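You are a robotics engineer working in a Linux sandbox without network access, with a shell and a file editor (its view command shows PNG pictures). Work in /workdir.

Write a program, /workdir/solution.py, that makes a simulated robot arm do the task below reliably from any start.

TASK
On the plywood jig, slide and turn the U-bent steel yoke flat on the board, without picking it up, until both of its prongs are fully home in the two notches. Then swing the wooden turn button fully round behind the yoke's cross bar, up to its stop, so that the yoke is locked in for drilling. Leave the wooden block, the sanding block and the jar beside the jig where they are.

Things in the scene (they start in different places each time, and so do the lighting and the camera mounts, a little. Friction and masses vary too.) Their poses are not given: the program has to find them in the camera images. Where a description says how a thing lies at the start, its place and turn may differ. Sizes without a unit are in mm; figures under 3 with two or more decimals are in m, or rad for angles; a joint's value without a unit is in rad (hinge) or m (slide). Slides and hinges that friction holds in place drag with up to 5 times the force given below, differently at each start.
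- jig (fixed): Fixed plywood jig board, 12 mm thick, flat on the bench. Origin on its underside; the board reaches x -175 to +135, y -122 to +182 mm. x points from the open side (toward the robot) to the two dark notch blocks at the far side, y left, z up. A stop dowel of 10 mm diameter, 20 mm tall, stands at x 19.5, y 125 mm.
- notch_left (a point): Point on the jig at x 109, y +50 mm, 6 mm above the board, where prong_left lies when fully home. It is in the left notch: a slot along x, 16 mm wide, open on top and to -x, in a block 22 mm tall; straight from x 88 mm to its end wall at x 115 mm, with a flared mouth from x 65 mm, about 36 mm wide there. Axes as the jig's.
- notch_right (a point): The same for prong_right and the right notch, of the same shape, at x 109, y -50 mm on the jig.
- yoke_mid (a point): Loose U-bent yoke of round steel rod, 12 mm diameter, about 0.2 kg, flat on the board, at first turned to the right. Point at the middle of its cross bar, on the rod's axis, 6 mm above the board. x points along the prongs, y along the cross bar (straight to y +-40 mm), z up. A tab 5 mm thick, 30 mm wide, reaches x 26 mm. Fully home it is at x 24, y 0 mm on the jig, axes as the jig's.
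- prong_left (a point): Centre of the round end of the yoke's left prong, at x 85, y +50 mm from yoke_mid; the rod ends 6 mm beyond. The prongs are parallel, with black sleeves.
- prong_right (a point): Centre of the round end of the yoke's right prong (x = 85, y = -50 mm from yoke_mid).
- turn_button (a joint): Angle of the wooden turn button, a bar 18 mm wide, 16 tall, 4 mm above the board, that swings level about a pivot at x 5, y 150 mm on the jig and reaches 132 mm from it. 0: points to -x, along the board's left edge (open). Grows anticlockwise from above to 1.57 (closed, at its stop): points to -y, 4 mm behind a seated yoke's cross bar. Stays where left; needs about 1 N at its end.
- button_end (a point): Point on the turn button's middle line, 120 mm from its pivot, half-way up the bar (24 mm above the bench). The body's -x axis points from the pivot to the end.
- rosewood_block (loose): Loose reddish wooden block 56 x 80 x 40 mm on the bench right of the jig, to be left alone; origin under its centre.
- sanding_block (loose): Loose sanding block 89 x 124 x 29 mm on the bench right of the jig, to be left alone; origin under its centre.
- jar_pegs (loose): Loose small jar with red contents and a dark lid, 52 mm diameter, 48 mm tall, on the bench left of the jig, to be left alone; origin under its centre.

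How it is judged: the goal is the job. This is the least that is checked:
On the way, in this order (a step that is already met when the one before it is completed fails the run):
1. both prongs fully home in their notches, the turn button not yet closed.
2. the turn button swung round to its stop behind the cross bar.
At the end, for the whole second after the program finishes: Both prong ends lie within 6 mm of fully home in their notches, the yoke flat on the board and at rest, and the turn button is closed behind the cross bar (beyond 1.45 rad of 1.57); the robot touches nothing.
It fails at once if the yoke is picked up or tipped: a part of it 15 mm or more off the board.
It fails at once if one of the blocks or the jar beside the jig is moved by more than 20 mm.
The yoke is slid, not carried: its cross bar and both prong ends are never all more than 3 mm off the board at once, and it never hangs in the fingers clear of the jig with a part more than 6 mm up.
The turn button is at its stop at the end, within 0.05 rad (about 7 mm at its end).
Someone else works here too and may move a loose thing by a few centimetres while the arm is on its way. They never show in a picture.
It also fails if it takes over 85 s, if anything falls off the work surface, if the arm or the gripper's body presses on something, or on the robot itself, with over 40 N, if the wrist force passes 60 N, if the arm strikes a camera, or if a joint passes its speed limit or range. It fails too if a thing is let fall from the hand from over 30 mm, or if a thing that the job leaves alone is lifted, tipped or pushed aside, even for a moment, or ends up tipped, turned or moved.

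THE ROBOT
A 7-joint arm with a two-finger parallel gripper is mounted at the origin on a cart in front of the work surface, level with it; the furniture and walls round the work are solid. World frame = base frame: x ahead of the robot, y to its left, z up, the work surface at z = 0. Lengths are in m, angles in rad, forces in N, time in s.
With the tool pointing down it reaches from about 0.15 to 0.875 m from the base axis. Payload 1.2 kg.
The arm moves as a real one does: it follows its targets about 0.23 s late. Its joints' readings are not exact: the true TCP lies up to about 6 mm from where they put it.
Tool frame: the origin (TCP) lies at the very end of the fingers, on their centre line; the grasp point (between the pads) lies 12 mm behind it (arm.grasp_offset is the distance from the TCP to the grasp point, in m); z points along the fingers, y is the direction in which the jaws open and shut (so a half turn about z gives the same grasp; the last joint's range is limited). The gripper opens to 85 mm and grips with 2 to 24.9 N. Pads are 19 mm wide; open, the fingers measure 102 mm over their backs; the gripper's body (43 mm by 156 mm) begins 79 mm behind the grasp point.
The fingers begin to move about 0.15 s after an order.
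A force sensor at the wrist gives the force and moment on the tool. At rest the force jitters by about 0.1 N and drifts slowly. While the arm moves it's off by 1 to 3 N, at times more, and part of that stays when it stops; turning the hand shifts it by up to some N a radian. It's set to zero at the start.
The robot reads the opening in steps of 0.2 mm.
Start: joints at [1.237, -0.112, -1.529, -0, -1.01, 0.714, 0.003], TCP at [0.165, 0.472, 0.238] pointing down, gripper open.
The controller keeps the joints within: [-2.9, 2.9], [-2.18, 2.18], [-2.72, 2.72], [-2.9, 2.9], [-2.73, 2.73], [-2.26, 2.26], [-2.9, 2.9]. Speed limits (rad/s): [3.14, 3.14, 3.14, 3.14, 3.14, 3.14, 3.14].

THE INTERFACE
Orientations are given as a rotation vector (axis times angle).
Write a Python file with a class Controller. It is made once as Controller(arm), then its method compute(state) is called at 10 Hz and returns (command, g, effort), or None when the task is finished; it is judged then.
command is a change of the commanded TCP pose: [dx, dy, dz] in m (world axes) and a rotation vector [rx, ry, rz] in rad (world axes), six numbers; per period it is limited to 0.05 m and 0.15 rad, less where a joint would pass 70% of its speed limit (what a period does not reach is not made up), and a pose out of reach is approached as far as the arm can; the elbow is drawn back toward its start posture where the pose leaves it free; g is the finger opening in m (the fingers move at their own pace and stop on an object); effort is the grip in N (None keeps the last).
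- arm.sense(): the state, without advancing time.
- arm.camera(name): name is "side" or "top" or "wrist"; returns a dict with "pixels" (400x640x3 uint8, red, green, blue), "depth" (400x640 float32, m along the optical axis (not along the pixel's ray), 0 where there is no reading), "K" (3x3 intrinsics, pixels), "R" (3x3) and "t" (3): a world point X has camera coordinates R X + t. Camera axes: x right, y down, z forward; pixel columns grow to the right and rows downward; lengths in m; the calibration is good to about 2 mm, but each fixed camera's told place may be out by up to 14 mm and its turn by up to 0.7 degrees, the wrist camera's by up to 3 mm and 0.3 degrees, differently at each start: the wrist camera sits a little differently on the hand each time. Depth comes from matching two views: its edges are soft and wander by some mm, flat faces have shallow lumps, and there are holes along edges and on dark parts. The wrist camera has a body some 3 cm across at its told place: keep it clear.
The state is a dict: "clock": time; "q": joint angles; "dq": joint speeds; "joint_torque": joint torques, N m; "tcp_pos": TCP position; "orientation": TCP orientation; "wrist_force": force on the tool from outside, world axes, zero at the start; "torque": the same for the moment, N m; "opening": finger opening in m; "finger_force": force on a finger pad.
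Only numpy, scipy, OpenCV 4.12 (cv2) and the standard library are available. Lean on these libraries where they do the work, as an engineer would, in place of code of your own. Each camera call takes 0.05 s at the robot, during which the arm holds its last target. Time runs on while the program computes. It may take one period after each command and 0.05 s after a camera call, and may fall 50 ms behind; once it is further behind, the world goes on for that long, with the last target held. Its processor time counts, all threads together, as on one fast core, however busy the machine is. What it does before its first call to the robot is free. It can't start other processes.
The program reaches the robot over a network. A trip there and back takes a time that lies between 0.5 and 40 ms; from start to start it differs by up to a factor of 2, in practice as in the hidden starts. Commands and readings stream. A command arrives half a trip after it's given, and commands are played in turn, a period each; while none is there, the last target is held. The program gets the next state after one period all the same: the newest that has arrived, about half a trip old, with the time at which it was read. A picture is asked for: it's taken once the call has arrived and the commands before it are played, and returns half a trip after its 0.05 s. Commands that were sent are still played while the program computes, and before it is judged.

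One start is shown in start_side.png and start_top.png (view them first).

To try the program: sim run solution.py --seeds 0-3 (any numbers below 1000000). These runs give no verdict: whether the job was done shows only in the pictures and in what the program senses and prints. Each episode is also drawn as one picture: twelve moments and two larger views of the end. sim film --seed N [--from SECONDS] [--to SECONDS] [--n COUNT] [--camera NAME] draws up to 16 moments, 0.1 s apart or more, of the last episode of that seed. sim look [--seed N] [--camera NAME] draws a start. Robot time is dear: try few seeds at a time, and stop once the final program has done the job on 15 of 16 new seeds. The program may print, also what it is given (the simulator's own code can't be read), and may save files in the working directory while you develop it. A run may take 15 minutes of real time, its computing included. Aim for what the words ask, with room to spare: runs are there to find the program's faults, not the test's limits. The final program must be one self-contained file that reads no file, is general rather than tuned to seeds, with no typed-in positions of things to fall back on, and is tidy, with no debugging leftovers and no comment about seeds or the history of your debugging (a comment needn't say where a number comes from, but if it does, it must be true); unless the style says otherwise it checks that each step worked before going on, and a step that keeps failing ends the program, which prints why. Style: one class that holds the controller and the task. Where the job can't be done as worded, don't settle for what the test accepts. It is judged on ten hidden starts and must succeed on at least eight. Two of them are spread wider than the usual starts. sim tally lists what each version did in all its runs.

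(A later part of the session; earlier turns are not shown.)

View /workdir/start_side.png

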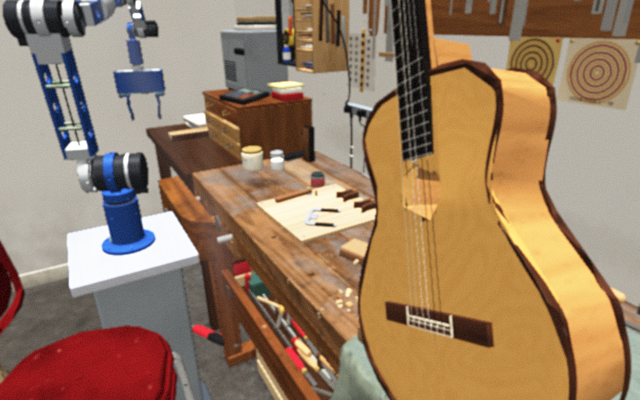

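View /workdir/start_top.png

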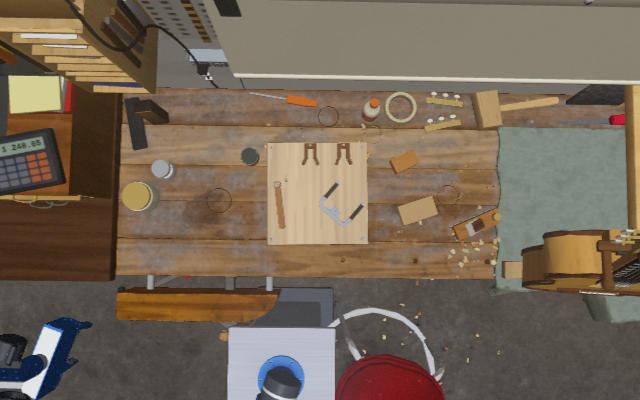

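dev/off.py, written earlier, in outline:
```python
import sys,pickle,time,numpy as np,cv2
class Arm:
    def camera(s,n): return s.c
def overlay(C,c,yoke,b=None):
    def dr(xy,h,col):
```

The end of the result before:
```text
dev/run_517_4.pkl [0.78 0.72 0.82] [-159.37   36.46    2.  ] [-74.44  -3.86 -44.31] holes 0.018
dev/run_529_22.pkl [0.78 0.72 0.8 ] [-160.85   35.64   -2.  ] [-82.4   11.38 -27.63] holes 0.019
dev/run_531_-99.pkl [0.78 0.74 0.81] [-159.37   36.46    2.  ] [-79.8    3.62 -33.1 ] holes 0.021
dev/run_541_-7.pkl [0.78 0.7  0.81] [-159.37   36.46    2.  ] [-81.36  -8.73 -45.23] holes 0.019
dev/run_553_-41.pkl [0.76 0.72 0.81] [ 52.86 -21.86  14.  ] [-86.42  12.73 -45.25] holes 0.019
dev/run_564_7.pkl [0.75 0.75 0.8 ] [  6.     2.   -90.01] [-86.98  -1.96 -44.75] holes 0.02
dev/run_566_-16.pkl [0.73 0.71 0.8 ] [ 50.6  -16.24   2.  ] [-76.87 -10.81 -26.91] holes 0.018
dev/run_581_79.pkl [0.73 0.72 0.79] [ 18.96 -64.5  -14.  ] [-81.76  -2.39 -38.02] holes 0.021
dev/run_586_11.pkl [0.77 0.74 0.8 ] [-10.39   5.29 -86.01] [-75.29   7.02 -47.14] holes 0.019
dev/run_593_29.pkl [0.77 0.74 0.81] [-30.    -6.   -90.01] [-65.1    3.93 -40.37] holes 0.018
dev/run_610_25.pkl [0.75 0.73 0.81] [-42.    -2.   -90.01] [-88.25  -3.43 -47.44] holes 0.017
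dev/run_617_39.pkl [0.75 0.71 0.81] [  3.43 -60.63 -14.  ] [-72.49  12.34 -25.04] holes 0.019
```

```bash
cd /workdir; cat > dev/v5.py <<'E'
import sys,glob; sys.path.insert(0,'dev')
from off import *
A=Arm();C=S.Controller(A);ims=[]
for f in sorted(glob.glob('dev/run_*.pkl')):
    log,pics=pickle.load(open(f,'rb')); c=pics[0][1]; j0=log[0][3]; C.jig=j0
    C.state,A.c,_=pics[1]; cl=C.look(); C.find_jig(cl); y=C.compose(j0,C.relative(C.jig,C.find_yoke(cl)))
    def pr(xy):
        P=(np.c_[xy,np.full(len(xy),.018)]@c['R'].T+c['t'])@c['K'].T; return P[:,:2]/P[:,2:]
    o=pr(j0[None,:2])[0].astype(int)-[75,60]; im=cv2.resize(c['pixels'][o[1]:o[1]+130,o[0]:o[0]+130,::-1].copy(),None,fx=3,fy=3)
    cv2.polylines(im,[((pr(C.to_parent(y,S.ROD_PATH))-o+.5)*3).astype('i4')],False,(0,0,255)); ims.append(im)
cv2.imwrite('z.png',np.vstack([np.hstack(ims[i:i+4]) for i in(0,4,8)]))
E
python3 dev/v5.py
```

View /workdir/z.png

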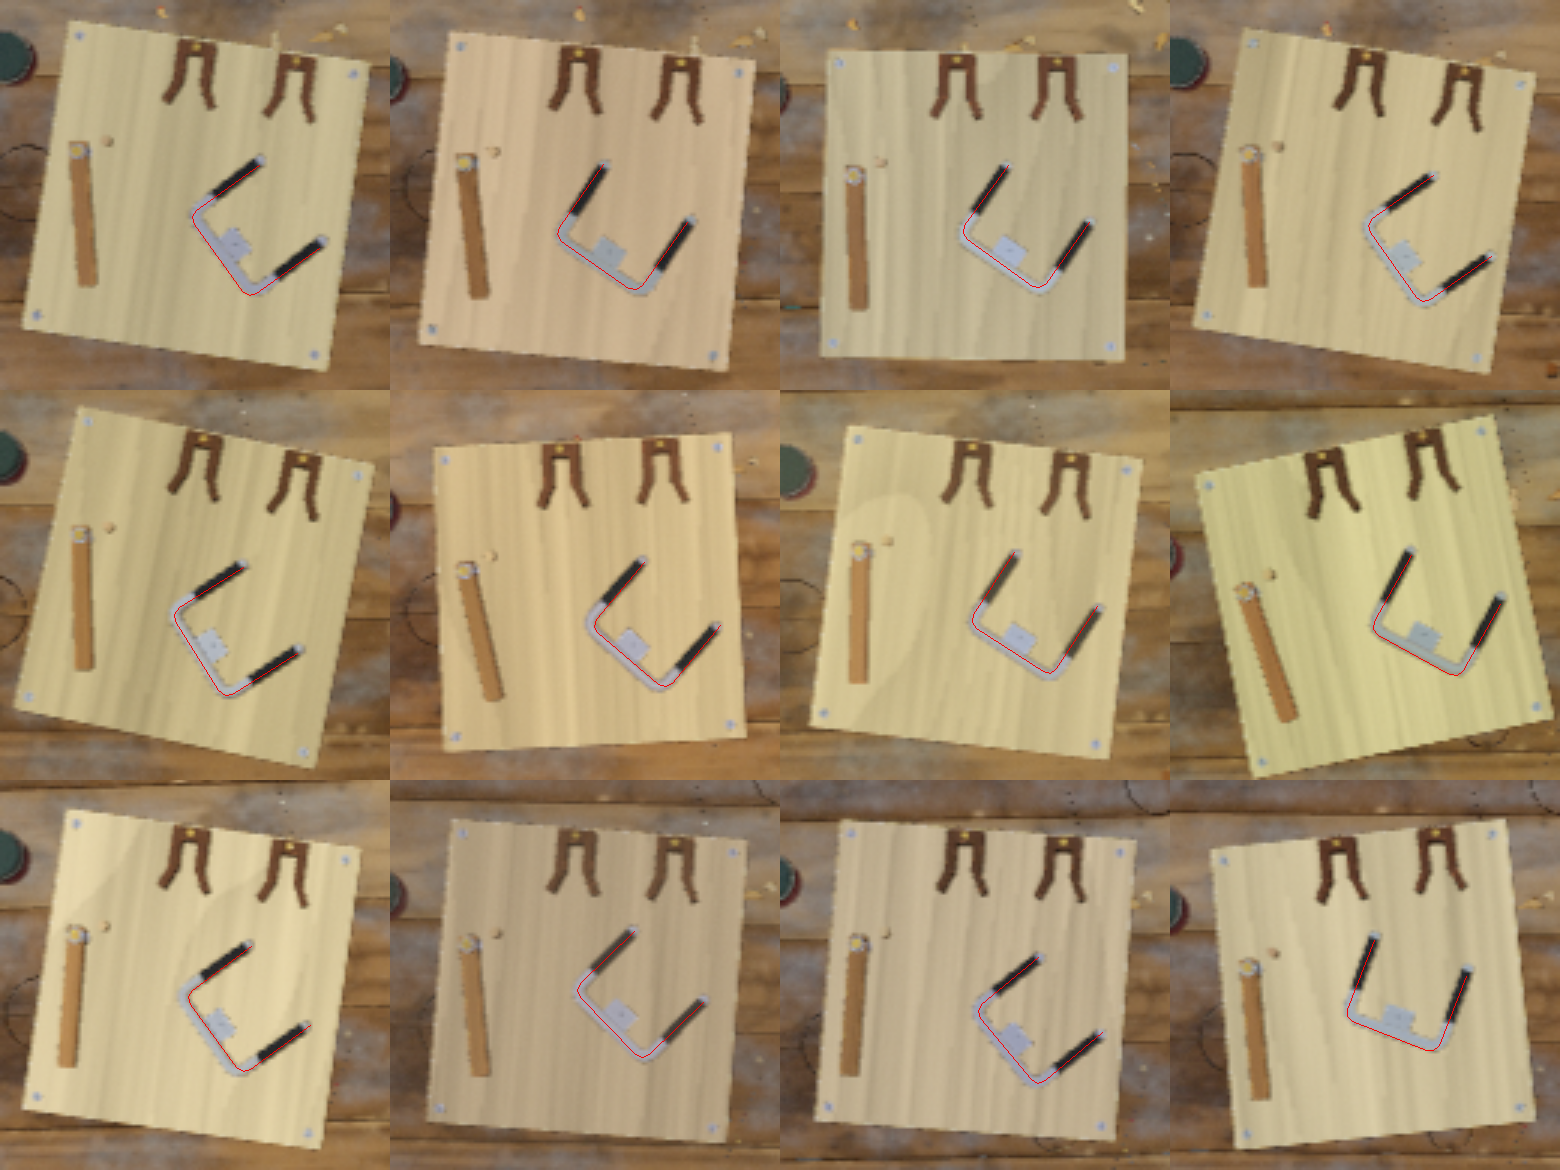

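```bash
cd /workdir; cat > dev/v6.py <<'E'
import sys,glob; sys.path.insert(0,'dev')
from off import *
A=Arm();C=S.Controller(A)
for f in sorted(glob.glob('dev/run_*.pkl'))[:4]:
    log,pics=pickle.load(open(f,'rb')); A.c=pics[0][1]; C.jig=log[0][3]; P=C.depth_points('top'); k=C.board_distance(C.to_local(C.jig,P[:,:2]))<-.01
    print(np.percentile(P[k,2],[0,.1,1,10,50,90,99,100])*1e3,k.sum())
E
python3 dev/v6.py
```

```text
[  -9.79   -6.69   -4.16    0.01  982.82 1073.58 1075.71 1077.36] 28042
[  -0.81    1.94    4.84    8.82  947.95 1081.33 1086.46 1088.44] 21218
[   3.3     8.39   11.08   15.52  980.74 1054.86 1083.57 1089.64] 28868
[  -1.06    2.      4.41    8.77  966.17 1081.25 1084.35 1086.29] 22801
```

```bash
cd /workdir; cat > dev/v7.py <<'E'
import sys,glob; sys.path.insert(0,'dev')
from off import *
A=Arm();C=S.Controller(A); st,d=pickle.load(open('dev/p0.pkl','rb'))
for n in('top','side'):
    A.c=d[n];P=C.depth_points(n); P=P[(abs(P[:,1])<.35)&(P[:,0]>.3)&(P[:,0]<.82)&(P[:,2]>.15)]; print(n,np.histogram(P[:,2],np.arange(.1,1.3,.1))[0])
r=np.random.default_rng(0); bad=0;n=0;via=0
def cl(p,b):
    rod=C.to_parent(p,C.rod_axis[::4]); return min(C.fixture_distance(rod).min(),C.button_distance(rod,b).min())-.006
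for _ in range(400):
    y=r.uniform([-.135,-.06,-1.3],[-.01,.06,.2]); b=r.uniform(0,.35)
    if cl(y,b)<0.001: continue
    n+=1; R=C.plan_slide(y,b); via+=len(R)>1
    m=min(cl(p,b) for a,e in zip([y]+R,R) for p in np.linspace(a,e,40))
    if m<0: bad+=1; print(y*[1e3,1e3,57.3],m*1e3)
print(n,via,bad)
E
python3 dev/v7.py
cat solution.py dev/wrap.py > dev/hard.py; cat >> dev/hard.py <<'E'
    def run(s):
        s.jig=s.find_jig_roughly(); yield from s.take_over(); y,b=yield from s.survey(); yield from s.take_over()
        yield from s.pinch_yoke(y); y=s.held_yoke()
        yield from s.slide(y,[np.array([-.05,.015,-.72]),np.array([-.016,.018,-.72])]); yield from s.let_go()
        y,b=yield from s.survey(); print('--- stale')
        yield from s.seat_yoke(y+[-.025,.025,.15],b); y,b=yield from s.survey(); print(s.home_error(y))
E
sim run dev/hard.py --seeds 12
```

```text
top [    4    11   266  1136  1777  3212  2073   117 16518 21018     0]
side [  1   4 203 617 633   0   0   0   0   0   0]
352 42 0
seed 12: ran (49.63 s, 1.38 s of it while the program computed)
  peaks (forces smoothed over 0.04 s; joint_speed as a share of its limit): {'wrist_N': 14.22, 'joint_speed': 0.26}
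  printed:
    4.8 jig [539.  -17.9  -7.4] yoke [-81.4  -8.3 -45.7] inhand [-41.9 -28.6 -45.2] tip 224.5 off 0.0 open 84.6 tops [11.9 12.  12.  11.8 12.3]
       button 0.228
    7.3 jig [539.  -17.9  -7.4] yoke [-81.8  -8.9 -45.8] inhand [-0.4 -0.7 -0. ] tip 69.9 off 0.0 open 58.1 tops [11.7 11.9 11.9 11.8 11.8]
    8.8 jig [539.  -17.9  -7.4] yoke [-82.1  -8.8 -45.9] inhand [-0.3 -0.3 -0.2] tip 22.1 off 0.0 open 58.1 tops [12.1 12.  11.9 12.  12. ]
    12.1   feel True [-0.4  0.5  2.6] [-75.1 -16.1 -45.9]
    14.9 jig [539.  -17.9  -7.4] yoke [-82.2  -8.9 -45.8] inhand [ 0.  -0.2  0.1] tip 2.0 off -0.7 open 58.1 tops [12.  12.  11.9 11.8 11.9]
    16.3 jig [537.5 -19.3  -7.4] yoke [-80.6  -7.6 -45.8] inhand [ 0.6 -0.1  0.1] tip 1.9 off -0.7 open 31.6 tops [11.9 12.1 11.9 12.  11.8]
    22.2 jig [538.7 -17.8  -7.5] yoke [-20.2  14.8 -41.4] inhand [ 23.4   9.8 -41.5] tip 220.3 off -0.7 open 84.6 tops [11.9 12.1 11.1 11.8 11.7]
       button 0.227
    --- stale
    24.2 jig [538.7 -17.8  -7.5] yoke [-20.4  14.  -41.6] inhand [35.3 -5.5 -8.7] tip 70.3 off -0.7 open 58.1 tops [11.8 11.9 11.7 11.8 12.3]
    25.5 jig [538.7 -17.8  -7.5] yoke [-20.4  13.8 -41.5] inhand [ 1.9 -0.4 -0.1] tip 70.1 off -0.7 open 58.1 tops [12.  12.  11.8 11.7 11.9]
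    27.0 jig [538.7 -17.8  -7.5] yoke [-20.6  13.8 -41.6] inhand [-0.3 -0.2 -0.1] tip 22.1 off -0.7 open 58.1 tops [12.  12.1 11.7 11.9 11.9]
    30.2   feel True [-0.7  0.5  2.1] [-13.1   7.1 -41.6]
    33.0 jig [538.7 -17.8  -7.5] yoke [-20.6  13.9 -41.7] inhand [-0.   0.  -0.1] tip 2.0 off -0.7 open 58.1 tops [12.4 12.  11.8 11.9 11.7]
    34.5 jig [537.7 -18.8  -7.5] yoke [-19.5  14.6 -41.6] inhand [ 0.6 -0.  -0. ] tip 1.9 off -0.7 open 31.6 tops [11.9 12.1 11.7 11.8 11.8]
    38.5 jig [536.8 -17.8  -7.5] yoke [-52.5   0.2  -0.2] inhand [ 0.7  0.  -0.2] tip 1.9 off -0.7 open 31.6 tops [12.1 12.  11.9 11.7 11.7]
    44.4   feel True [-8.5  1.1  9.1] [34.2  0.   0. ]
    48.1 jig [538.7 -17.7  -7.4] yoke [24.1  0.4 -0.2] inhand [71.   0.3 -0.2] tip 220.1 off -0.7 open 84.6 tops [11.7 12.  11.2 11.7 11.9]
       button 0.232
    0.0002721164026198183
    slide load,lateral,z,shift min [ 0.7  0.2 11.3 -0.6] max [13.8  5.3 11.7  1. ]
    log run_541_-7
seed 12 drawn, picture: /workdir/pics/film_18_12.png
1 run
```

```bash
cd /workdir; cat > dev/v8.py <<'E'
import sys,glob; sys.path.insert(0,'dev')
from off import *
A=Arm();C=S.Controller(A); st,d=pickle.load(open('dev/p0.pkl','rb'))
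for n in('top','side'):
    A.c=d[n];P=C.depth_points(n); P=P[(abs(P[:,1])<.4)&(P[:,0]>.3)&(P[:,0]<.9)]
    for z in np.arange(.15,1.1,.1):
        Q=P[(P[:,2]>z)&(P[:,2]<z+.1)]
        if len(Q)>20: print(n,'%.2f'%z,len(Q),'x',np.percentile(Q[:,0],[1,10,50]),'y',np.percentile(Q[:,1],[1,50,99]))
E
python3 dev/v8.py; sim film --seed 12 --from 0 --to 6 --n 4 --camera side; sim look --seed 8 --camera side
```

```text
top 0.15 594 x [0.76 0.83 0.89] y [-0.04  0.3   0.4 ]
top 0.25 1308 x [0.78 0.85 0.89] y [0.16 0.22 0.31]
top 0.35 1980 x [0.74 0.74 0.82] y [0.17 0.28 0.4 ]
top 0.45 2324 x [0.74 0.74 0.75] y [0.23 0.28 0.4 ]
top 0.55 3356 x [0.74 0.74 0.76] y [0.23 0.28 0.4 ]
top 0.65 3905 x [0.72 0.74 0.75] y [0.24 0.3  0.39]
top 0.75 805 x [0.62 0.75 0.75] y [-0.23  0.29  0.34]
top 0.85 6227 x [0.6 0.6 0.6] y [-0.39 -0.2  -0.01]
top 0.95 23768 x [0.6  0.6  0.61] y [-0.35 -0.17 -0.01]
top 1.05 8566 x [0.6 0.6 0.6] y [-0.29 -0.11  0.02]
side 0.15 440 x [0.85 0.86 0.87] y [0.   0.13 0.27]
side 0.25 151 x [0.74 0.88 0.89] y [-0.17  0.16  0.38]
side 0.35 1510 x [0.75 0.76 0.82] y [-0.1   0.25  0.39]
side 0.45 3155 x [0.76 0.77 0.85] y [-0.39  0.08  0.4 ]
side 0.55 1472 x [0.76 0.77 0.86] y [-0.39  0.02  0.39]
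picture: /workdir/pics/part_0_12.png
picture: /workdir/pics/look_8.png
```

```bash
cd /workdir; sed -n 1,385p solution.py; awk 'length>100' solution.py
```

```bash
cd /workdir; sim run solution.py --seeds 100-107
```

```text
"""Slide the yoke home in the jig's notches and lock it with the turn button.

The top camera gives the jig roughly; everything else is measured in the wrist
camera's depth pictures. The yoke is pinched across its bar and tab and slid
while pressed lightly on the board. The button is pushed with the closed fingers.

Planar poses are (x, y, yaw); hand poses are (x, y, z, yaw), the tool pointing
down and the jaws opening along yaw. Units are m, rad, N and s.
"""
import cv2
import numpy as np
from scipy.ndimage import distance_transform_edt, map_coordinates
from scipy.optimize import least_squares
from scipy.spatial import cKDTree
from scipy.spatial.transform import Rotation

PERIOD = 0.1
TIME_LIMIT = 82.0
ATTEMPTS = 3

# The jig, in its own frame; heights are above the board.
BOARD_LOW, BOARD_HIGH = np.array([-0.175, -0.122]), np.array([0.135, 0.182])
BOARD_THICKNESS = 0.012
BLOCK_HEIGHT = 0.022
NOTCH_Y = 0.050
HALF_BLOCK = np.array([[128, 0], [115, 0], [115, 8], [88, 8], [65, 18],
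                       [68, 26], [88, 18], [128, 18]]) * 1e-3
DOWEL, DOWEL_RADIUS = np.array([0.0195, 0.125]), 0.005
PIVOT = np.array([0.005, 0.150])
BUTTON_LENGTH, BUTTON_HALF_WIDTH, BUTTON_STOP = 0.132, 0.009, 1.57
HOME = np.array([0.024, 0.0, 0.0])
STAGE_X = -0.040                    # yoke lined up, its prongs short of the mouths
MOUTH_PLAY = 0.009                  # this far to one side a prong still enters its mouth
FIELD_LOW, FIELD_SIZE, FIELD_CELL = -0.25, 0.5, 0.0005

# The yoke, in its own frame.
ROD_RADIUS = 0.006
ROD_PATH = np.array([[85, 50], [10, 50], [3, 47], [0, 40],
                     [0, -40], [3, -47], [10, -50], [85, -50]]) * 1e-3
PRONGS = ROD_PATH[[0, -1]]
PINCH = np.array([0.010, 0.0, 0.0])  # midway between the bar's back and the tab's edge
PINCH_WIDTH = 0.032

# How the hand works.
SURVEY = np.array([-0.035, 0.0, 0.0])
SURVEY_HEIGHT = 0.22
JAWS_WIDE, JAWS_READY = 0.085, 0.058
GRIP = 22.0
TIP_CLEARANCE = 0.002               # fingertips above the board while sliding
PRESS = 3.0                         # holds the yoke down on the board
PRESS_GAIN = 4e-5                   # m per N and period
FINGER_HALF_WIDTH = 0.009           # closed fingers, along the jaws' axis
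PUSH_RADIUS, PUSH_HEIGHT = 0.112, 0.008
CREEP = 0.007                       # speed when feeling for a stop
TOUCH_FORCE = 2.0                   # fingertips on the board
SEAT_FORCE = 5.0                    # prongs on the notches' end walls
STOP_FORCE = 9.0                    # button on its dowel; well over the hinge's greatest drag
BUMP_FORCE = 18.0                   # something is in the way
HOME_TOLERANCE, STOP_TOLERANCE = 0.004, 0.03


class Controller:
    def __init__(self, arm):
        self.arm = arm
        self.state = None
        self.target = None          # commanded hand pose
        self.jaws = JAWS_WIDE
        self.jig = None             # pose of the jig
        self.board_z = BOARD_THICKNESS
        self.touch_offset = 0.0     # board height as felt, less board height as seen
        self.idle_force = None      # wrist force just before the pinch
        self.press_shift = 0.0      # height correction that keeps the yoke pressed down
        self.rod_axis = self.resample(ROD_PATH, 0.0005)
        self.rod_tree = cKDTree(self.rod_axis)
        self.fixture_field = self.make_fixture_field()
        self.task = self.run()

    def compute(self, state):
        self.state = state
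        try:
            if state["clock"] > TIME_LIMIT:
                raise RuntimeError("out of time")
            command = next(self.task, None)
        except RuntimeError as reason:
            print(f"Stopped: {reason}.")
            return None
        return None if command is None else (command, self.jaws, GRIP)

    # ------------------------------------------------------------------ task

    def run(self):
        self.jig = self.find_jig_roughly()
        yield from self.take_over()
        yoke, button = yield from self.survey()
        yield from self.take_over()     # the arm only closes on its target once it has moved

        for _ in range(ATTEMPTS):
            yield from self.seat_yoke(yoke, button)
            yoke, button = yield from self.survey()
            if self.home_error(yoke) < HOME_TOLERANCE:
                break
        else:
            raise RuntimeError("the yoke will not go home in the notches")

        for _ in range(ATTEMPTS):
            yield from self.close_button(button)
            yoke, button = yield from self.survey()
            if self.home_error(yoke) > HOME_TOLERANCE:
                raise RuntimeError("the yoke has left its seat")
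            if button > BUTTON_STOP - STOP_TOLERANCE:
                break
        else:
            raise RuntimeError("the turn button will not reach its stop")
        print(f"Done: prongs {self.home_error(yoke) * 1e3:.1f} mm from home, "
              f"button at {button:.3f} rad.")

    def survey(self):
        """Look at the whole jig from above; return the yoke's pose and the button's angle."""
        for attempt in range(ATTEMPTS):
            self.jaws = JAWS_WIDE
            spot = self.compose(self.jig, SURVEY - [0, 0.015 * attempt, 0])
            yield from self.travel(self.hand_pose(spot, SURVEY_HEIGHT))
            cloud = self.look()
            if not self.find_jig(cloud):
                continue
            yoke, button = self.find_yoke(cloud), self.find_button(cloud)
            if yoke is not None and button is not None:
                return yoke, button
        raise RuntimeError("cannot make out the jig, the yoke and the button")

    def home_error(self, yoke):
        """How far the worse prong end is from home."""
        home = self.to_parent(self.compose(self.jig, HOME), PRONGS)
        return np.linalg.norm(self.to_parent(yoke, PRONGS) - home, axis=1).max()

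    def seat_yoke(self, yoke, button):
        """Pinch the yoke, line it up, push it home and let go."""
        for _ in range(ATTEMPTS + 1):
            if (yield from self.pinch_yoke(yoke)):
                break
            yield from self.let_go()
            yoke, button = yield from self.survey()
        else:
            raise RuntimeError("cannot get hold of the yoke")
        lined_up = yield from self.line_up(button)
        if lined_up is not None:
            yield from self.push_home(lined_up)
        yield from self.let_go()

    def pinch_yoke(self, yoke):
        """Come down on the yoke, following it if it is moved; True once it is held."""
        self.jaws = JAWS_READY
        heights = [0.07, 0.022]
        for _ in range(6):
            yield from self.travel(self.hand_pose(self.compose(yoke, PINCH), heights[0]))
            yoke = self.find_yoke(self.look())
            if yoke is None:
                return False
            if self.is_between_jaws(yoke):
                heights.pop(0)
            if not heights:
                break
        else:
            return False

        yield from self.move(self.hand_pose(self.compose(yoke, PINCH), 0.017), pause=0.1)
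        if not (yield from self.touch_board()):
            return False
        yoke = self.fit_yoke(self.look(), yoke)
        if yoke is None or not self.is_between_jaws(yoke):
            return False

        self.idle_force = self.state["wrist_force"].copy()
        self.press_shift = 0.0
        self.jaws = 0.0
        yield from self.wait(0.7)
        if abs(self.state["opening"] - PINCH_WIDTH) > 0.003:
            return False
        for _ in range(round(3.0 / PERIOD)):
            yield from self.keep_pressing(PERIOD)
            if self.load() > PRESS / 2:
                break
        return True

    def is_between_jaws(self, yoke):
        offset = self.relative(self.hand(), self.compose(yoke, PINCH))
        return np.all(np.abs(offset) < [0.006, 0.005, 0.08])

    def touch_board(self):
        """Feel for the board and stay just above it; False if something else is in the way."""
        felt = yield from self.feel(np.array([0, 0, -1.0]), 0.024,
                                    self.state["wrist_force"], TOUCH_FORCE)
        contact_z = self.state["tcp_pos"][2]
        # Joint friction swallows a small lift, so go well clear and come back from above.
        yield self.step([*self.target[:2], contact_z + 0.008, self.target[3]])
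        yield from self.wait(1.0)
        if not felt or abs(contact_z - self.board_z) > 0.0055:
            return False
        self.touch_offset = contact_z - self.board_z
        yield from self.move(self.hand_pose(self.target[[0, 1, 3]], TIP_CLEARANCE),
                             speed=CREEP, pause=0.8)
        return abs(self.state["tcp_pos"][2] - contact_z - TIP_CLEARANCE) < 0.0015

    def held_yoke(self):
        """Measure the pinched yoke on the jig; None if it is not where the hand has it."""
        cloud = self.look()
        self.fit_jig(cloud, self.jig, turn=False)
        yoke = self.fit_yoke(cloud, self.compose(self.hand(), -PINCH))
        return None if yoke is None else self.relative(self.jig, yoke)

    def line_up(self, button):
        """Slide and turn the yoke until its prongs point into the notches; its pose or None."""
        for _ in range(ATTEMPTS + 1):
            yoke = self.held_yoke()
            if yoke is None or (abs(yoke[1]) < MOUTH_PLAY and abs(yoke[2]) < 0.04):
                return yoke
            if not (yield from self.slide(yoke, self.plan_slide(yoke, button))):
                break
        return None

    def plan_slide(self, yoke, button):
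        """Way points to the line-up pose, backing off first if the fixtures are in the way."""
        def clearance(pose):
            rod = self.to_parent(pose, self.rod_axis[::6])
            return min(self.fixture_distance(rod).min(),
                       self.button_distance(rod, button).min()) - ROD_RADIUS

        def room(route):
            legs = zip([yoke] + route, route)
            return min(clearance(p) for a, b in legs for p in np.linspace(a, b, 15)[1:])

        routes = [[np.array([STAGE_X, 0, 0])]]
        for back in (0.015, 0.03, 0.05, 0.07):
            for heading in (0.0, yoke[2]):
                via = yoke - back * np.array([np.cos(heading), np.sin(heading), 0])
                routes.append([via, np.array([min(STAGE_X, via[0]), 0, 0])])
        wanted = min(0.005, clearance(yoke) - 0.0005)
        return max(routes, key=lambda route: min(room(route), wanted))

    def slide(self, yoke, route, speed=0.04):
        """Slide the held yoke from its pose on the jig through others; False if blocked."""
        grasp = self.relative(self.compose(self.jig, yoke), self.hand())
        for start, end in zip([yoke] + route, route):
            change = end - start
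            duration = max(np.linalg.norm(change[:2]) / speed, abs(change[2]) / 0.3, 0.5)
            for share in self.ease(duration):
                x, y, yaw = self.compose(self.compose(self.jig, start + share * change), grasp)
                yield self.step([x, y, self.target[2] + self.press(), yaw])
                if np.linalg.norm(self.state["wrist_force"] - self.idle_force) > BUMP_FORCE:
                    yield from self.relax()
                    return False
        yield from self.keep_pressing(0.5)
        return True

    def keep_pressing(self, duration):
        for _ in range(round(duration / PERIOD)):
            yield self.step(self.target + [0, 0, self.press(), 0])

    def load(self):
        """How hard the hand presses the held yoke on the board."""
        return self.state["wrist_force"][2] - self.idle_force[2]

    def press(self):
        """The height change for this period that keeps a light load on the held yoke."""
        excess = np.clip(self.load() - PRESS, -5, 5)
        shift = np.clip(self.press_shift + PRESS_GAIN * excess, -0.004, 0.001)
        change, self.press_shift = shift - self.press_shift, shift
        return change

    def push_home(self, yoke):
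        """Run the prongs into the notches, the last bit by feel."""
        # Friction leaves the hand a little to one side; a straight run takes that out.
        route = [np.array([yoke[0], 0, 0]), HOME - [0.006, 0, 0]]
        if (yield from self.slide(yoke, route, speed=0.025)):
            yield from self.feel(self.ahead(), 0.020, self.state["wrist_force"], SEAT_FORCE)
            yield from self.relax()

    def let_go(self):
        self.jaws = JAWS_READY
        yield from self.wait(0.6)
        yield from self.move(self.hand_pose(self.target[[0, 1, 3]], 0.06), pause=0)

    def close_button(self, button):
        """Push the button round with the backs of the closed fingers, up to its stop."""
        def beside(angle, gap, height):
            bar = self.compose(self.jig, [*PIVOT, angle])
            side = BUTTON_HALF_WIDTH + FINGER_HALF_WIDTH + gap
            return self.hand_pose(self.compose(bar, [-PUSH_RADIUS, side, -np.pi / 2]), height)

        self.jaws = 0.0
        yield from self.travel(beside(button, 0.010, 0.05))
        self.look()
        yield from self.move(beside(button, 0.010, PUSH_HEIGHT), speed=0.03, pause=0.2)
        idle = self.state["wrist_force"].copy()
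        yield from self.move(beside(button, 0.0, PUSH_HEIGHT), speed=0.02, pause=0)

        nearly = max(button, BUTTON_STOP - 0.07)
        for share in self.ease(max((nearly - button) / 0.3, PERIOD)):
            yield self.step(beside(button + share * (nearly - button), 0.0, PUSH_HEIGHT))
            if np.linalg.norm(self.state["wrist_force"] - idle) > BUMP_FORCE:
                break
        else:
            yield from self.feel(self.ahead(), 0.025, idle, STOP_FORCE)
        yield from self.relax()

        away = self.compose(self.target[[0, 1, 3]], [-0.008, 0, 0])
        yield from self.move(self.hand_pose(away, PUSH_HEIGHT), pause=0.1)
        yield from self.move(self.hand_pose(away, 0.06), pause=0)

    # ---------------------------------------------------------------- motion

    def hand(self):
        """The hand's planar pose as the joints read it."""
        jaw_axis = -Rotation.from_rotvec(self.state["orientation"]).as_matrix()[:, 1]
        return np.array([*self.state["tcp_pos"][:2], np.arctan2(jaw_axis[1], jaw_axis[0])])

    def hand_pose(self, planar, height):
        return np.array([*planar[:2], self.board_z + self.touch_offset + height, planar[2]])

    def ahead(self):
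        """The jig's x axis."""
        return np.array([np.cos(self.jig[2]), np.sin(self.jig[2]), 0])

    def take_over(self):
        """Take the resting hand's pose as the target and stand the tool upright."""
        yield from self.wait(0.3)
        x, y, yaw = self.hand()
        self.target = np.array([x, y, self.state["tcp_pos"][2], yaw])
        tool_axis = Rotation.from_rotvec(self.state["orientation"]).as_matrix()[:, 2]
        yield np.r_[0, 0, 0, np.cross(tool_axis, [0, 0, -1])]

    def step(self, pose):
        """The command that takes the target to pose."""
        change = np.asarray(pose) - self.target
        self.target = self.target + change
        return np.r_[change[:3], 0, 0, self.wrap(change[3])]

    def wait(self, duration):
        for _ in range(round(duration / PERIOD)):
            yield np.zeros(6)

    def move(self, pose, speed=0.16, pause=0.6):
        """Move in a straight line through free space."""
        start, change = self.target, pose - self.target
        change[3] = self.wrap(change[3])
        distance = np.linalg.norm(change[:3])
        idle = self.state["wrist_force"].copy()
        duration = max(distance / speed, 3 * np.sqrt(distance), abs(change[3]) / 0.8, 0.2)
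        for share in self.ease(duration):
            yield self.step(start + share * change)
            if np.linalg.norm(self.state["wrist_force"] - idle) > BUMP_FORCE:
                yield from self.relax()
                raise RuntimeError("the hand ran into something")
        yield from self.wait(pause)

    def travel(self, pose):
        """Move to pose, first rising clear of the jig if it is some way off."""
        clear = self.hand_pose(self.target[[0, 1, 3]], 0.04)
        if self.target[2] < clear[2] and np.linalg.norm((pose - self.target)[:2]) > 0.01:
            yield from self.move(clear, pause=0)
        yield from self.move(pose)

    def feel(self, direction, reach, idle, force):
        """Creep on until the resistance is force more than in the idle reading; True if it is."""
        for _ in range(round(reach / (CREEP * PERIOD))):
            yield self.step(self.target + np.r_[direction * CREEP * PERIOD, 0])
            if (idle - self.state["wrist_force"]) @ direction > force:
                return True
        return False

    def relax(self):
        """Take the load off by bringing the target back to where the hand is."""
        x, y, z = self.state["tcp_pos"]
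        yield self.step([x, y, max(z, self.target[2]), self.target[3]])
        yield from self.wait(0.3)

    # ------------------------------------------------------------ perception

    def depth_points(self, camera):
        picture = self.arm.camera(camera)
        rows, columns = np.nonzero(picture["depth"] > 0)
        rays = np.column_stack([columns, rows, np.ones_like(rows)]) @ np.linalg.inv(picture["K"]).T
        return (rays * picture["depth"][rows, columns, None] - picture["t"]) @ picture["R"]

    def look(self):
            return 2 * ROD_RADIUS * (self.rod_tree.query(xy, distance_upper_bound=0.01)[0] < ROD_RADIUS)
```

```text
seed 100: ran (44.24 s, 0.62 s of it while the program computed)
  peaks (forces smoothed over 0.04 s; joint_speed as a share of its limit): {'wrist_N': 14.84, 'joint_speed': 0.45}
  printed:
    Done: prongs 1.2 mm from home, button at 1.566 rad.
seed 101: ran (44.37 s, 0.58 s of it while the program computed)
  peaks (forces smoothed over 0.04 s; joint_speed as a share of its limit): {'wrist_N': 12.3, 'joint_speed': 0.44}
  printed:
    Done: prongs 1.1 mm from home, button at 1.566 rad.
seed 102: ran (43.96 s, 0.63 s of it while the program computed)
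  peaks (forces smoothed over 0.04 s; joint_speed as a share of its limit): {'wrist_N': 13.61, 'joint_speed': 0.45}
  printed:
    Done: prongs 0.4 mm from home, button at 1.565 rad.
seed 103: ran (44.85 s, 0.63 s of it while the program computed)
  peaks (forces smoothed over 0.04 s; joint_speed as a share of its limit): {'wrist_N': 13.9, 'joint_speed': 0.44}
  printed:
    Done: prongs 1.2 mm from home, button at 1.561 rad.
seed 104: ran (45.33 s, 0.7 s of it while the program computed)
  peaks (forces smoothed over 0.04 s; joint_speed as a share of its limit): {'wrist_N': 14.51, 'joint_speed': 0.46}
  printed:
    Done: prongs 2.6 mm from home, button at 1.568 rad.
seed 105: ran (43.94 s, 0.62 s of it while the program computed)
  peaks (forces smoothed over 0.04 s; joint_speed as a share of its limit): {'wrist_N': 13.55, 'joint_speed': 0.45}
  printed:
    Done: prongs 0.8 mm from home, button at 1.562 rad.
seed 106: ran (45.78 s, 0.69 s of it while the program computed)
  peaks (forces smoothed over 0.04 s; joint_speed as a share of its limit): {'wrist_N': 14.17, 'joint_speed': 0.46}
  printed:
    Done: prongs 2.7 mm from home, button at 1.561 rad.
seed 107: ran (44.21 s, 0.7 s of it while the program computed)
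  peaks (forces smoothed over 0.04 s; joint_speed as a share of its limit): {'wrist_N': 16.01, 'joint_speed': 0.45}
  printed:
    Done: prongs 1.6 mm from home, button at 1.563 rad.
seed 100 drawn, picture: /workdir/pics/film_26_100.png
seed 101 drawn, picture: /workdir/pics/film_26_101.png
seed 102 drawn, picture: /workdir/pics/film_26_102.png
seed 103 drawn, picture: /workdir/pics/film_26_103.png
seed 104 drawn, picture: /workdir/pics/film_26_104.png
seed 105 drawn, picture: /workdir/pics/film_26_105.png
seed 106 drawn, picture: /workdir/pics/film_26_106.png
seed 107 drawn, picture: /workdir/pics/film_26_107.png
8 run
```

```bash
cd /workdir; python3 - <<'E'
import ast
o=s=open('solution.py').read()
s=s.replace("        self.look()\n","        self.look()                     # renews the board's height at this spot\n")
s=s.replace("""            return 2 * ROD_RADIUS * (self.rod_tree.query(xy, distance_upper_bound=0.01)[0] < ROD_RADIUS)""","""            return 2 * ROD_RADIUS * (
                self.rod_tree.query(xy, distance_upper_bound=0.01)[0] < ROD_RADIUS)""")
print(ast.dump(ast.parse(o))==ast.dump(ast.parse(s)), o!=s)
open('solution.py','w').write(s)
E
sim run solution.py --seeds 108-115 | grep -v "drawn\|printed"
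python3 -c "
import cv2,glob,numpy as np
I=[cv2.imread(glob.glob(f'pics/film_*_{s}.png')[0]) for s in range(100,116)]
J=[cv2.resize(i[675:,:600],None,fx=.75,fy=.75,interpolation=cv2.INTER_AREA) for i in I]
cv2.imwrite('z.png',np.vstack([np.hstack(J[k:k+4]) for k in(0,4,8,12)]))"; sim tally
```

View /workdir/z.png

```text
True True
seed 108: ran (44.34 s, 0.64 s of it while the program computed)
  peaks (forces smoothed over 0.04 s; joint_speed as a share of its limit): {'wrist_N': 12.02, 'joint_speed': 0.44}
    Done: prongs 2.0 mm from home, button at 1.568 rad.
seed 109: ran (44.14 s, 0.62 s of it while the program computed)
  peaks (forces smoothed over 0.04 s; joint_speed as a share of its limit): {'wrist_N': 12.74, 'joint_speed': 0.46}
    Done: prongs 1.5 mm from home, button at 1.564 rad.
seed 110: ran (45.71 s, 0.59 s of it while the program computed)
  peaks (forces smoothed over 0.04 s; joint_speed as a share of its limit): {'wrist_N': 15.5, 'joint_speed': 0.44}
    Done: prongs 0.7 mm from home, button at 1.563 rad.
seed 111: ran (44.52 s, 0.56 s of it while the program computed)
  peaks (forces smoothed over 0.04 s; joint_speed as a share of its limit): {'wrist_N': 13.7, 'joint_speed': 0.46}
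    Done: prongs 0.4 mm from home, button at 1.565 rad.
seed 112: ran (44.86 s, 0.54 s of it while the program computed)
  peaks (forces smoothed over 0.04 s; joint_speed as a share of its limit): {'wrist_N': 12.6, 'joint_speed': 0.45}
    Done: prongs 0.3 mm from home, button at 1.565 rad.
seed 113: ran (45.73 s, 0.61 s of it while the program computed)
  peaks (forces smoothed over 0.04 s; joint_speed as a share of its limit): {'wrist_N': 13.84, 'joint_speed': 0.45}
    Done: prongs 0.8 mm from home, button at 1.563 rad.
seed 114: ran (45.05 s, 0.59 s of it while the program computed)
  peaks (forces smoothed over 0.04 s; joint_speed as a share of its limit): {'wrist_N': 12.99, 'joint_speed': 0.44}
    Done: prongs 1.6 mm from home, button at 1.567 rad.
seed 115: ran (44.48 s, 0.57 s of it while the program computed)
  peaks (forces smoothed over 0.04 s; joint_speed as a share of its limit): {'wrist_N': 12.08, 'joint_speed': 0.45}
    Done: prongs 0.2 mm from home, button at 1.561 rad.
8 run
version 1, dev/p0.py: 1 runs, on seeds 1; peak wrist force 0 N, highest fall 0 mm, largest shift of a thing to be left alone 0 mm
version 2, dev/p1.py: 1 runs, on seeds 1; peak wrist force 12 N, highest fall 0 mm, largest shift of a thing to be left alone 0 mm
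version 3, dev/dbg.py: 1 runs, on seeds 1; peak wrist force 10 N, highest fall 0 mm, largest shift of a thing to be left alone 0 mm
version 4, dev/dbg.py: 4 runs, on seeds 2-5; peak wrist force 13 N, highest fall 0 mm, largest shift of a thing to be left alone 0 mm
version 5, dev/dbg.py: 5 runs, on seeds 3,5-8; peak wrist force 15 N, highest fall 0 mm, largest shift of a thing to be left alone 0 mm
version 6, dev/dbg.py: 5 runs, on seeds 5,9-12; peak wrist force 16 N, highest fall 0 mm, largest shift of a thing to be left alone 0 mm
version 7, dev/hard.py: 1 runs, on seeds 12; peak wrist force 14 N, highest fall 0 mm, largest shift of a thing to be left alone 0 mm
version 8, solution.py: 8 runs, on seeds 100-107; peak wrist force 16 N, highest fall 0 mm, largest shift of a thing to be left alone 0 mm
version 9, solution.py as it stands: 8 runs, on seeds 108-115; peak wrist force 16 N, highest fall 0 mm, largest shift of a thing to be left alone 0 mm
```

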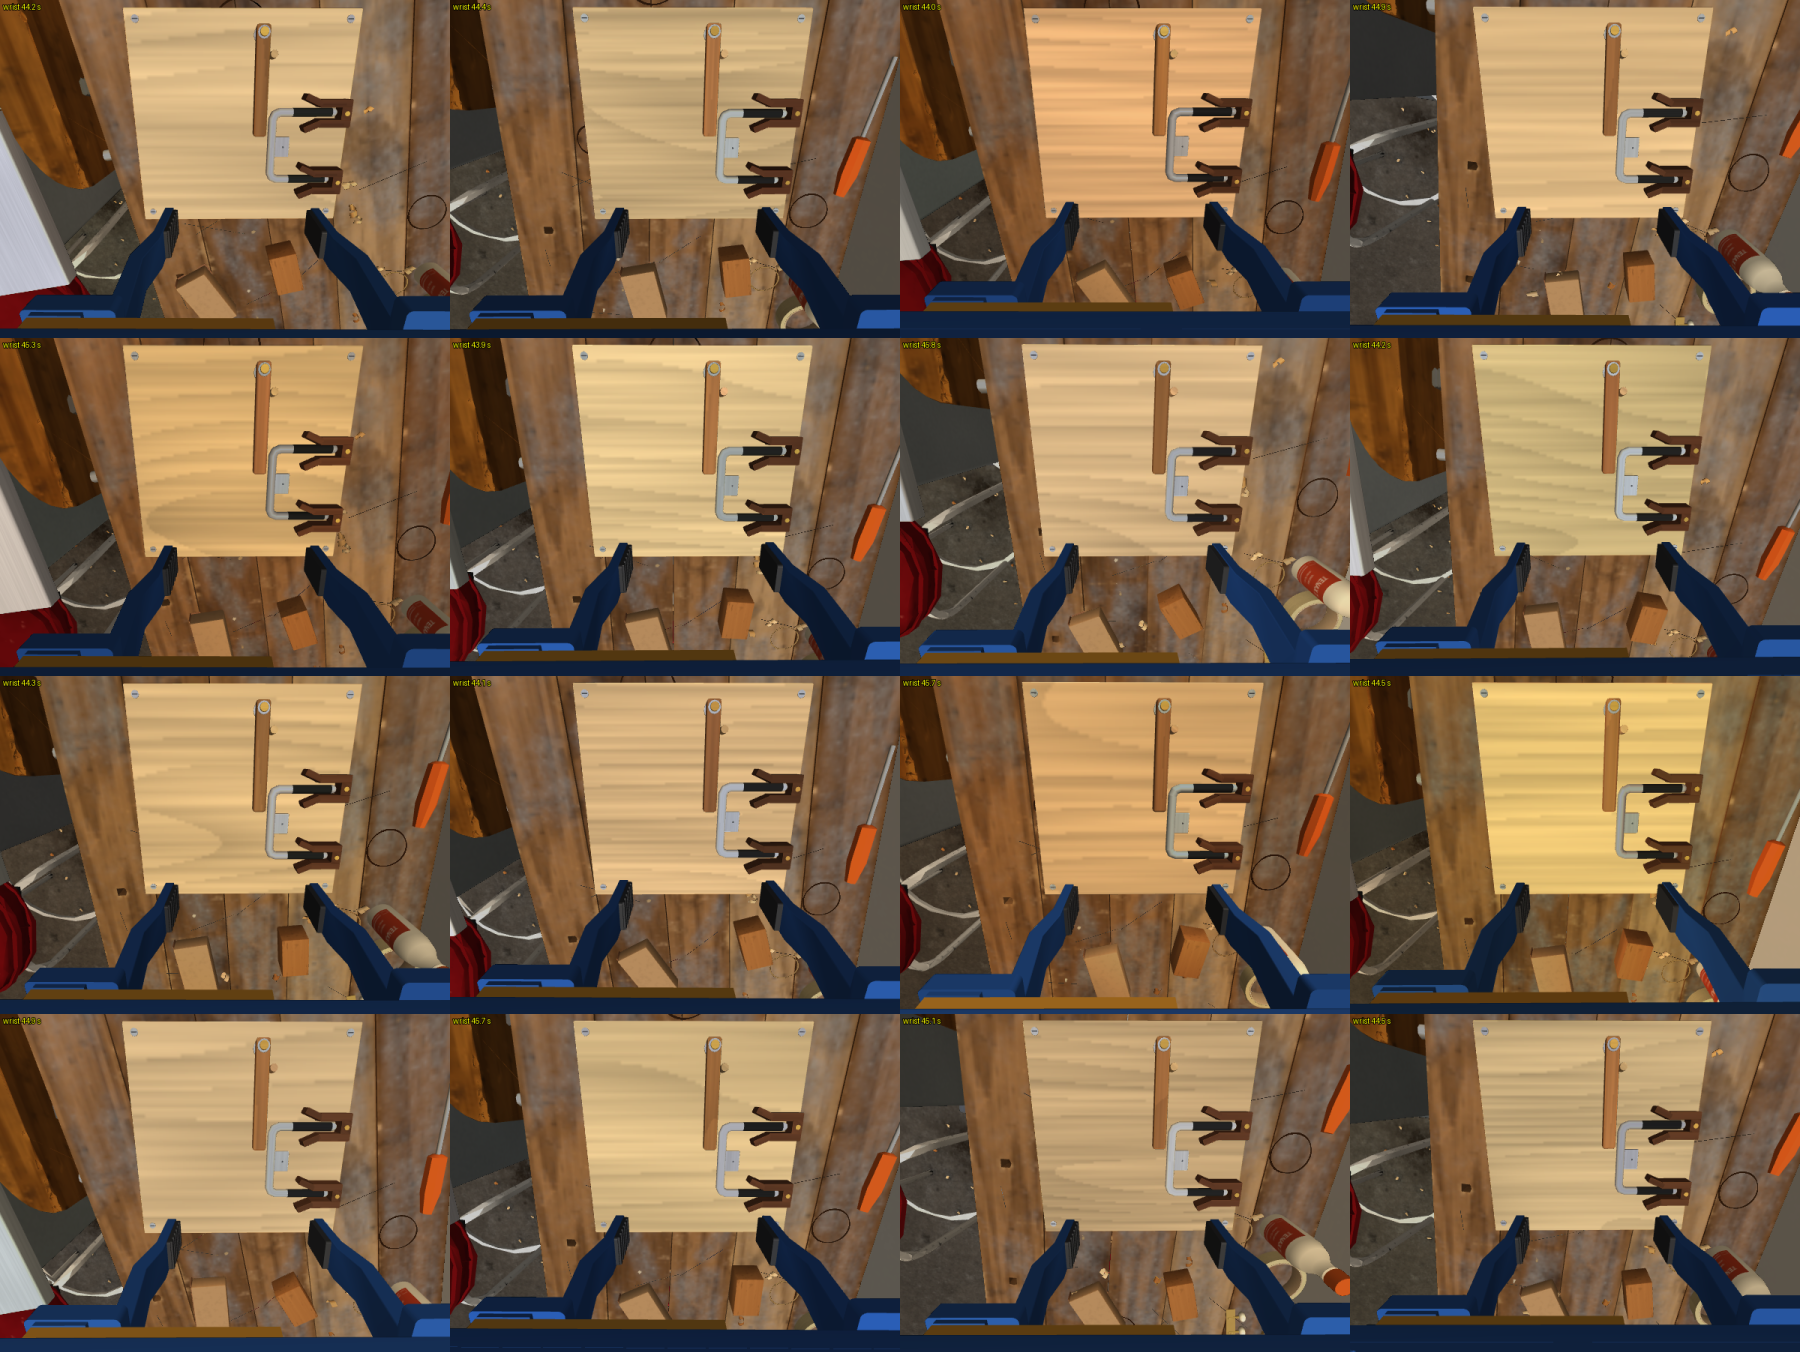

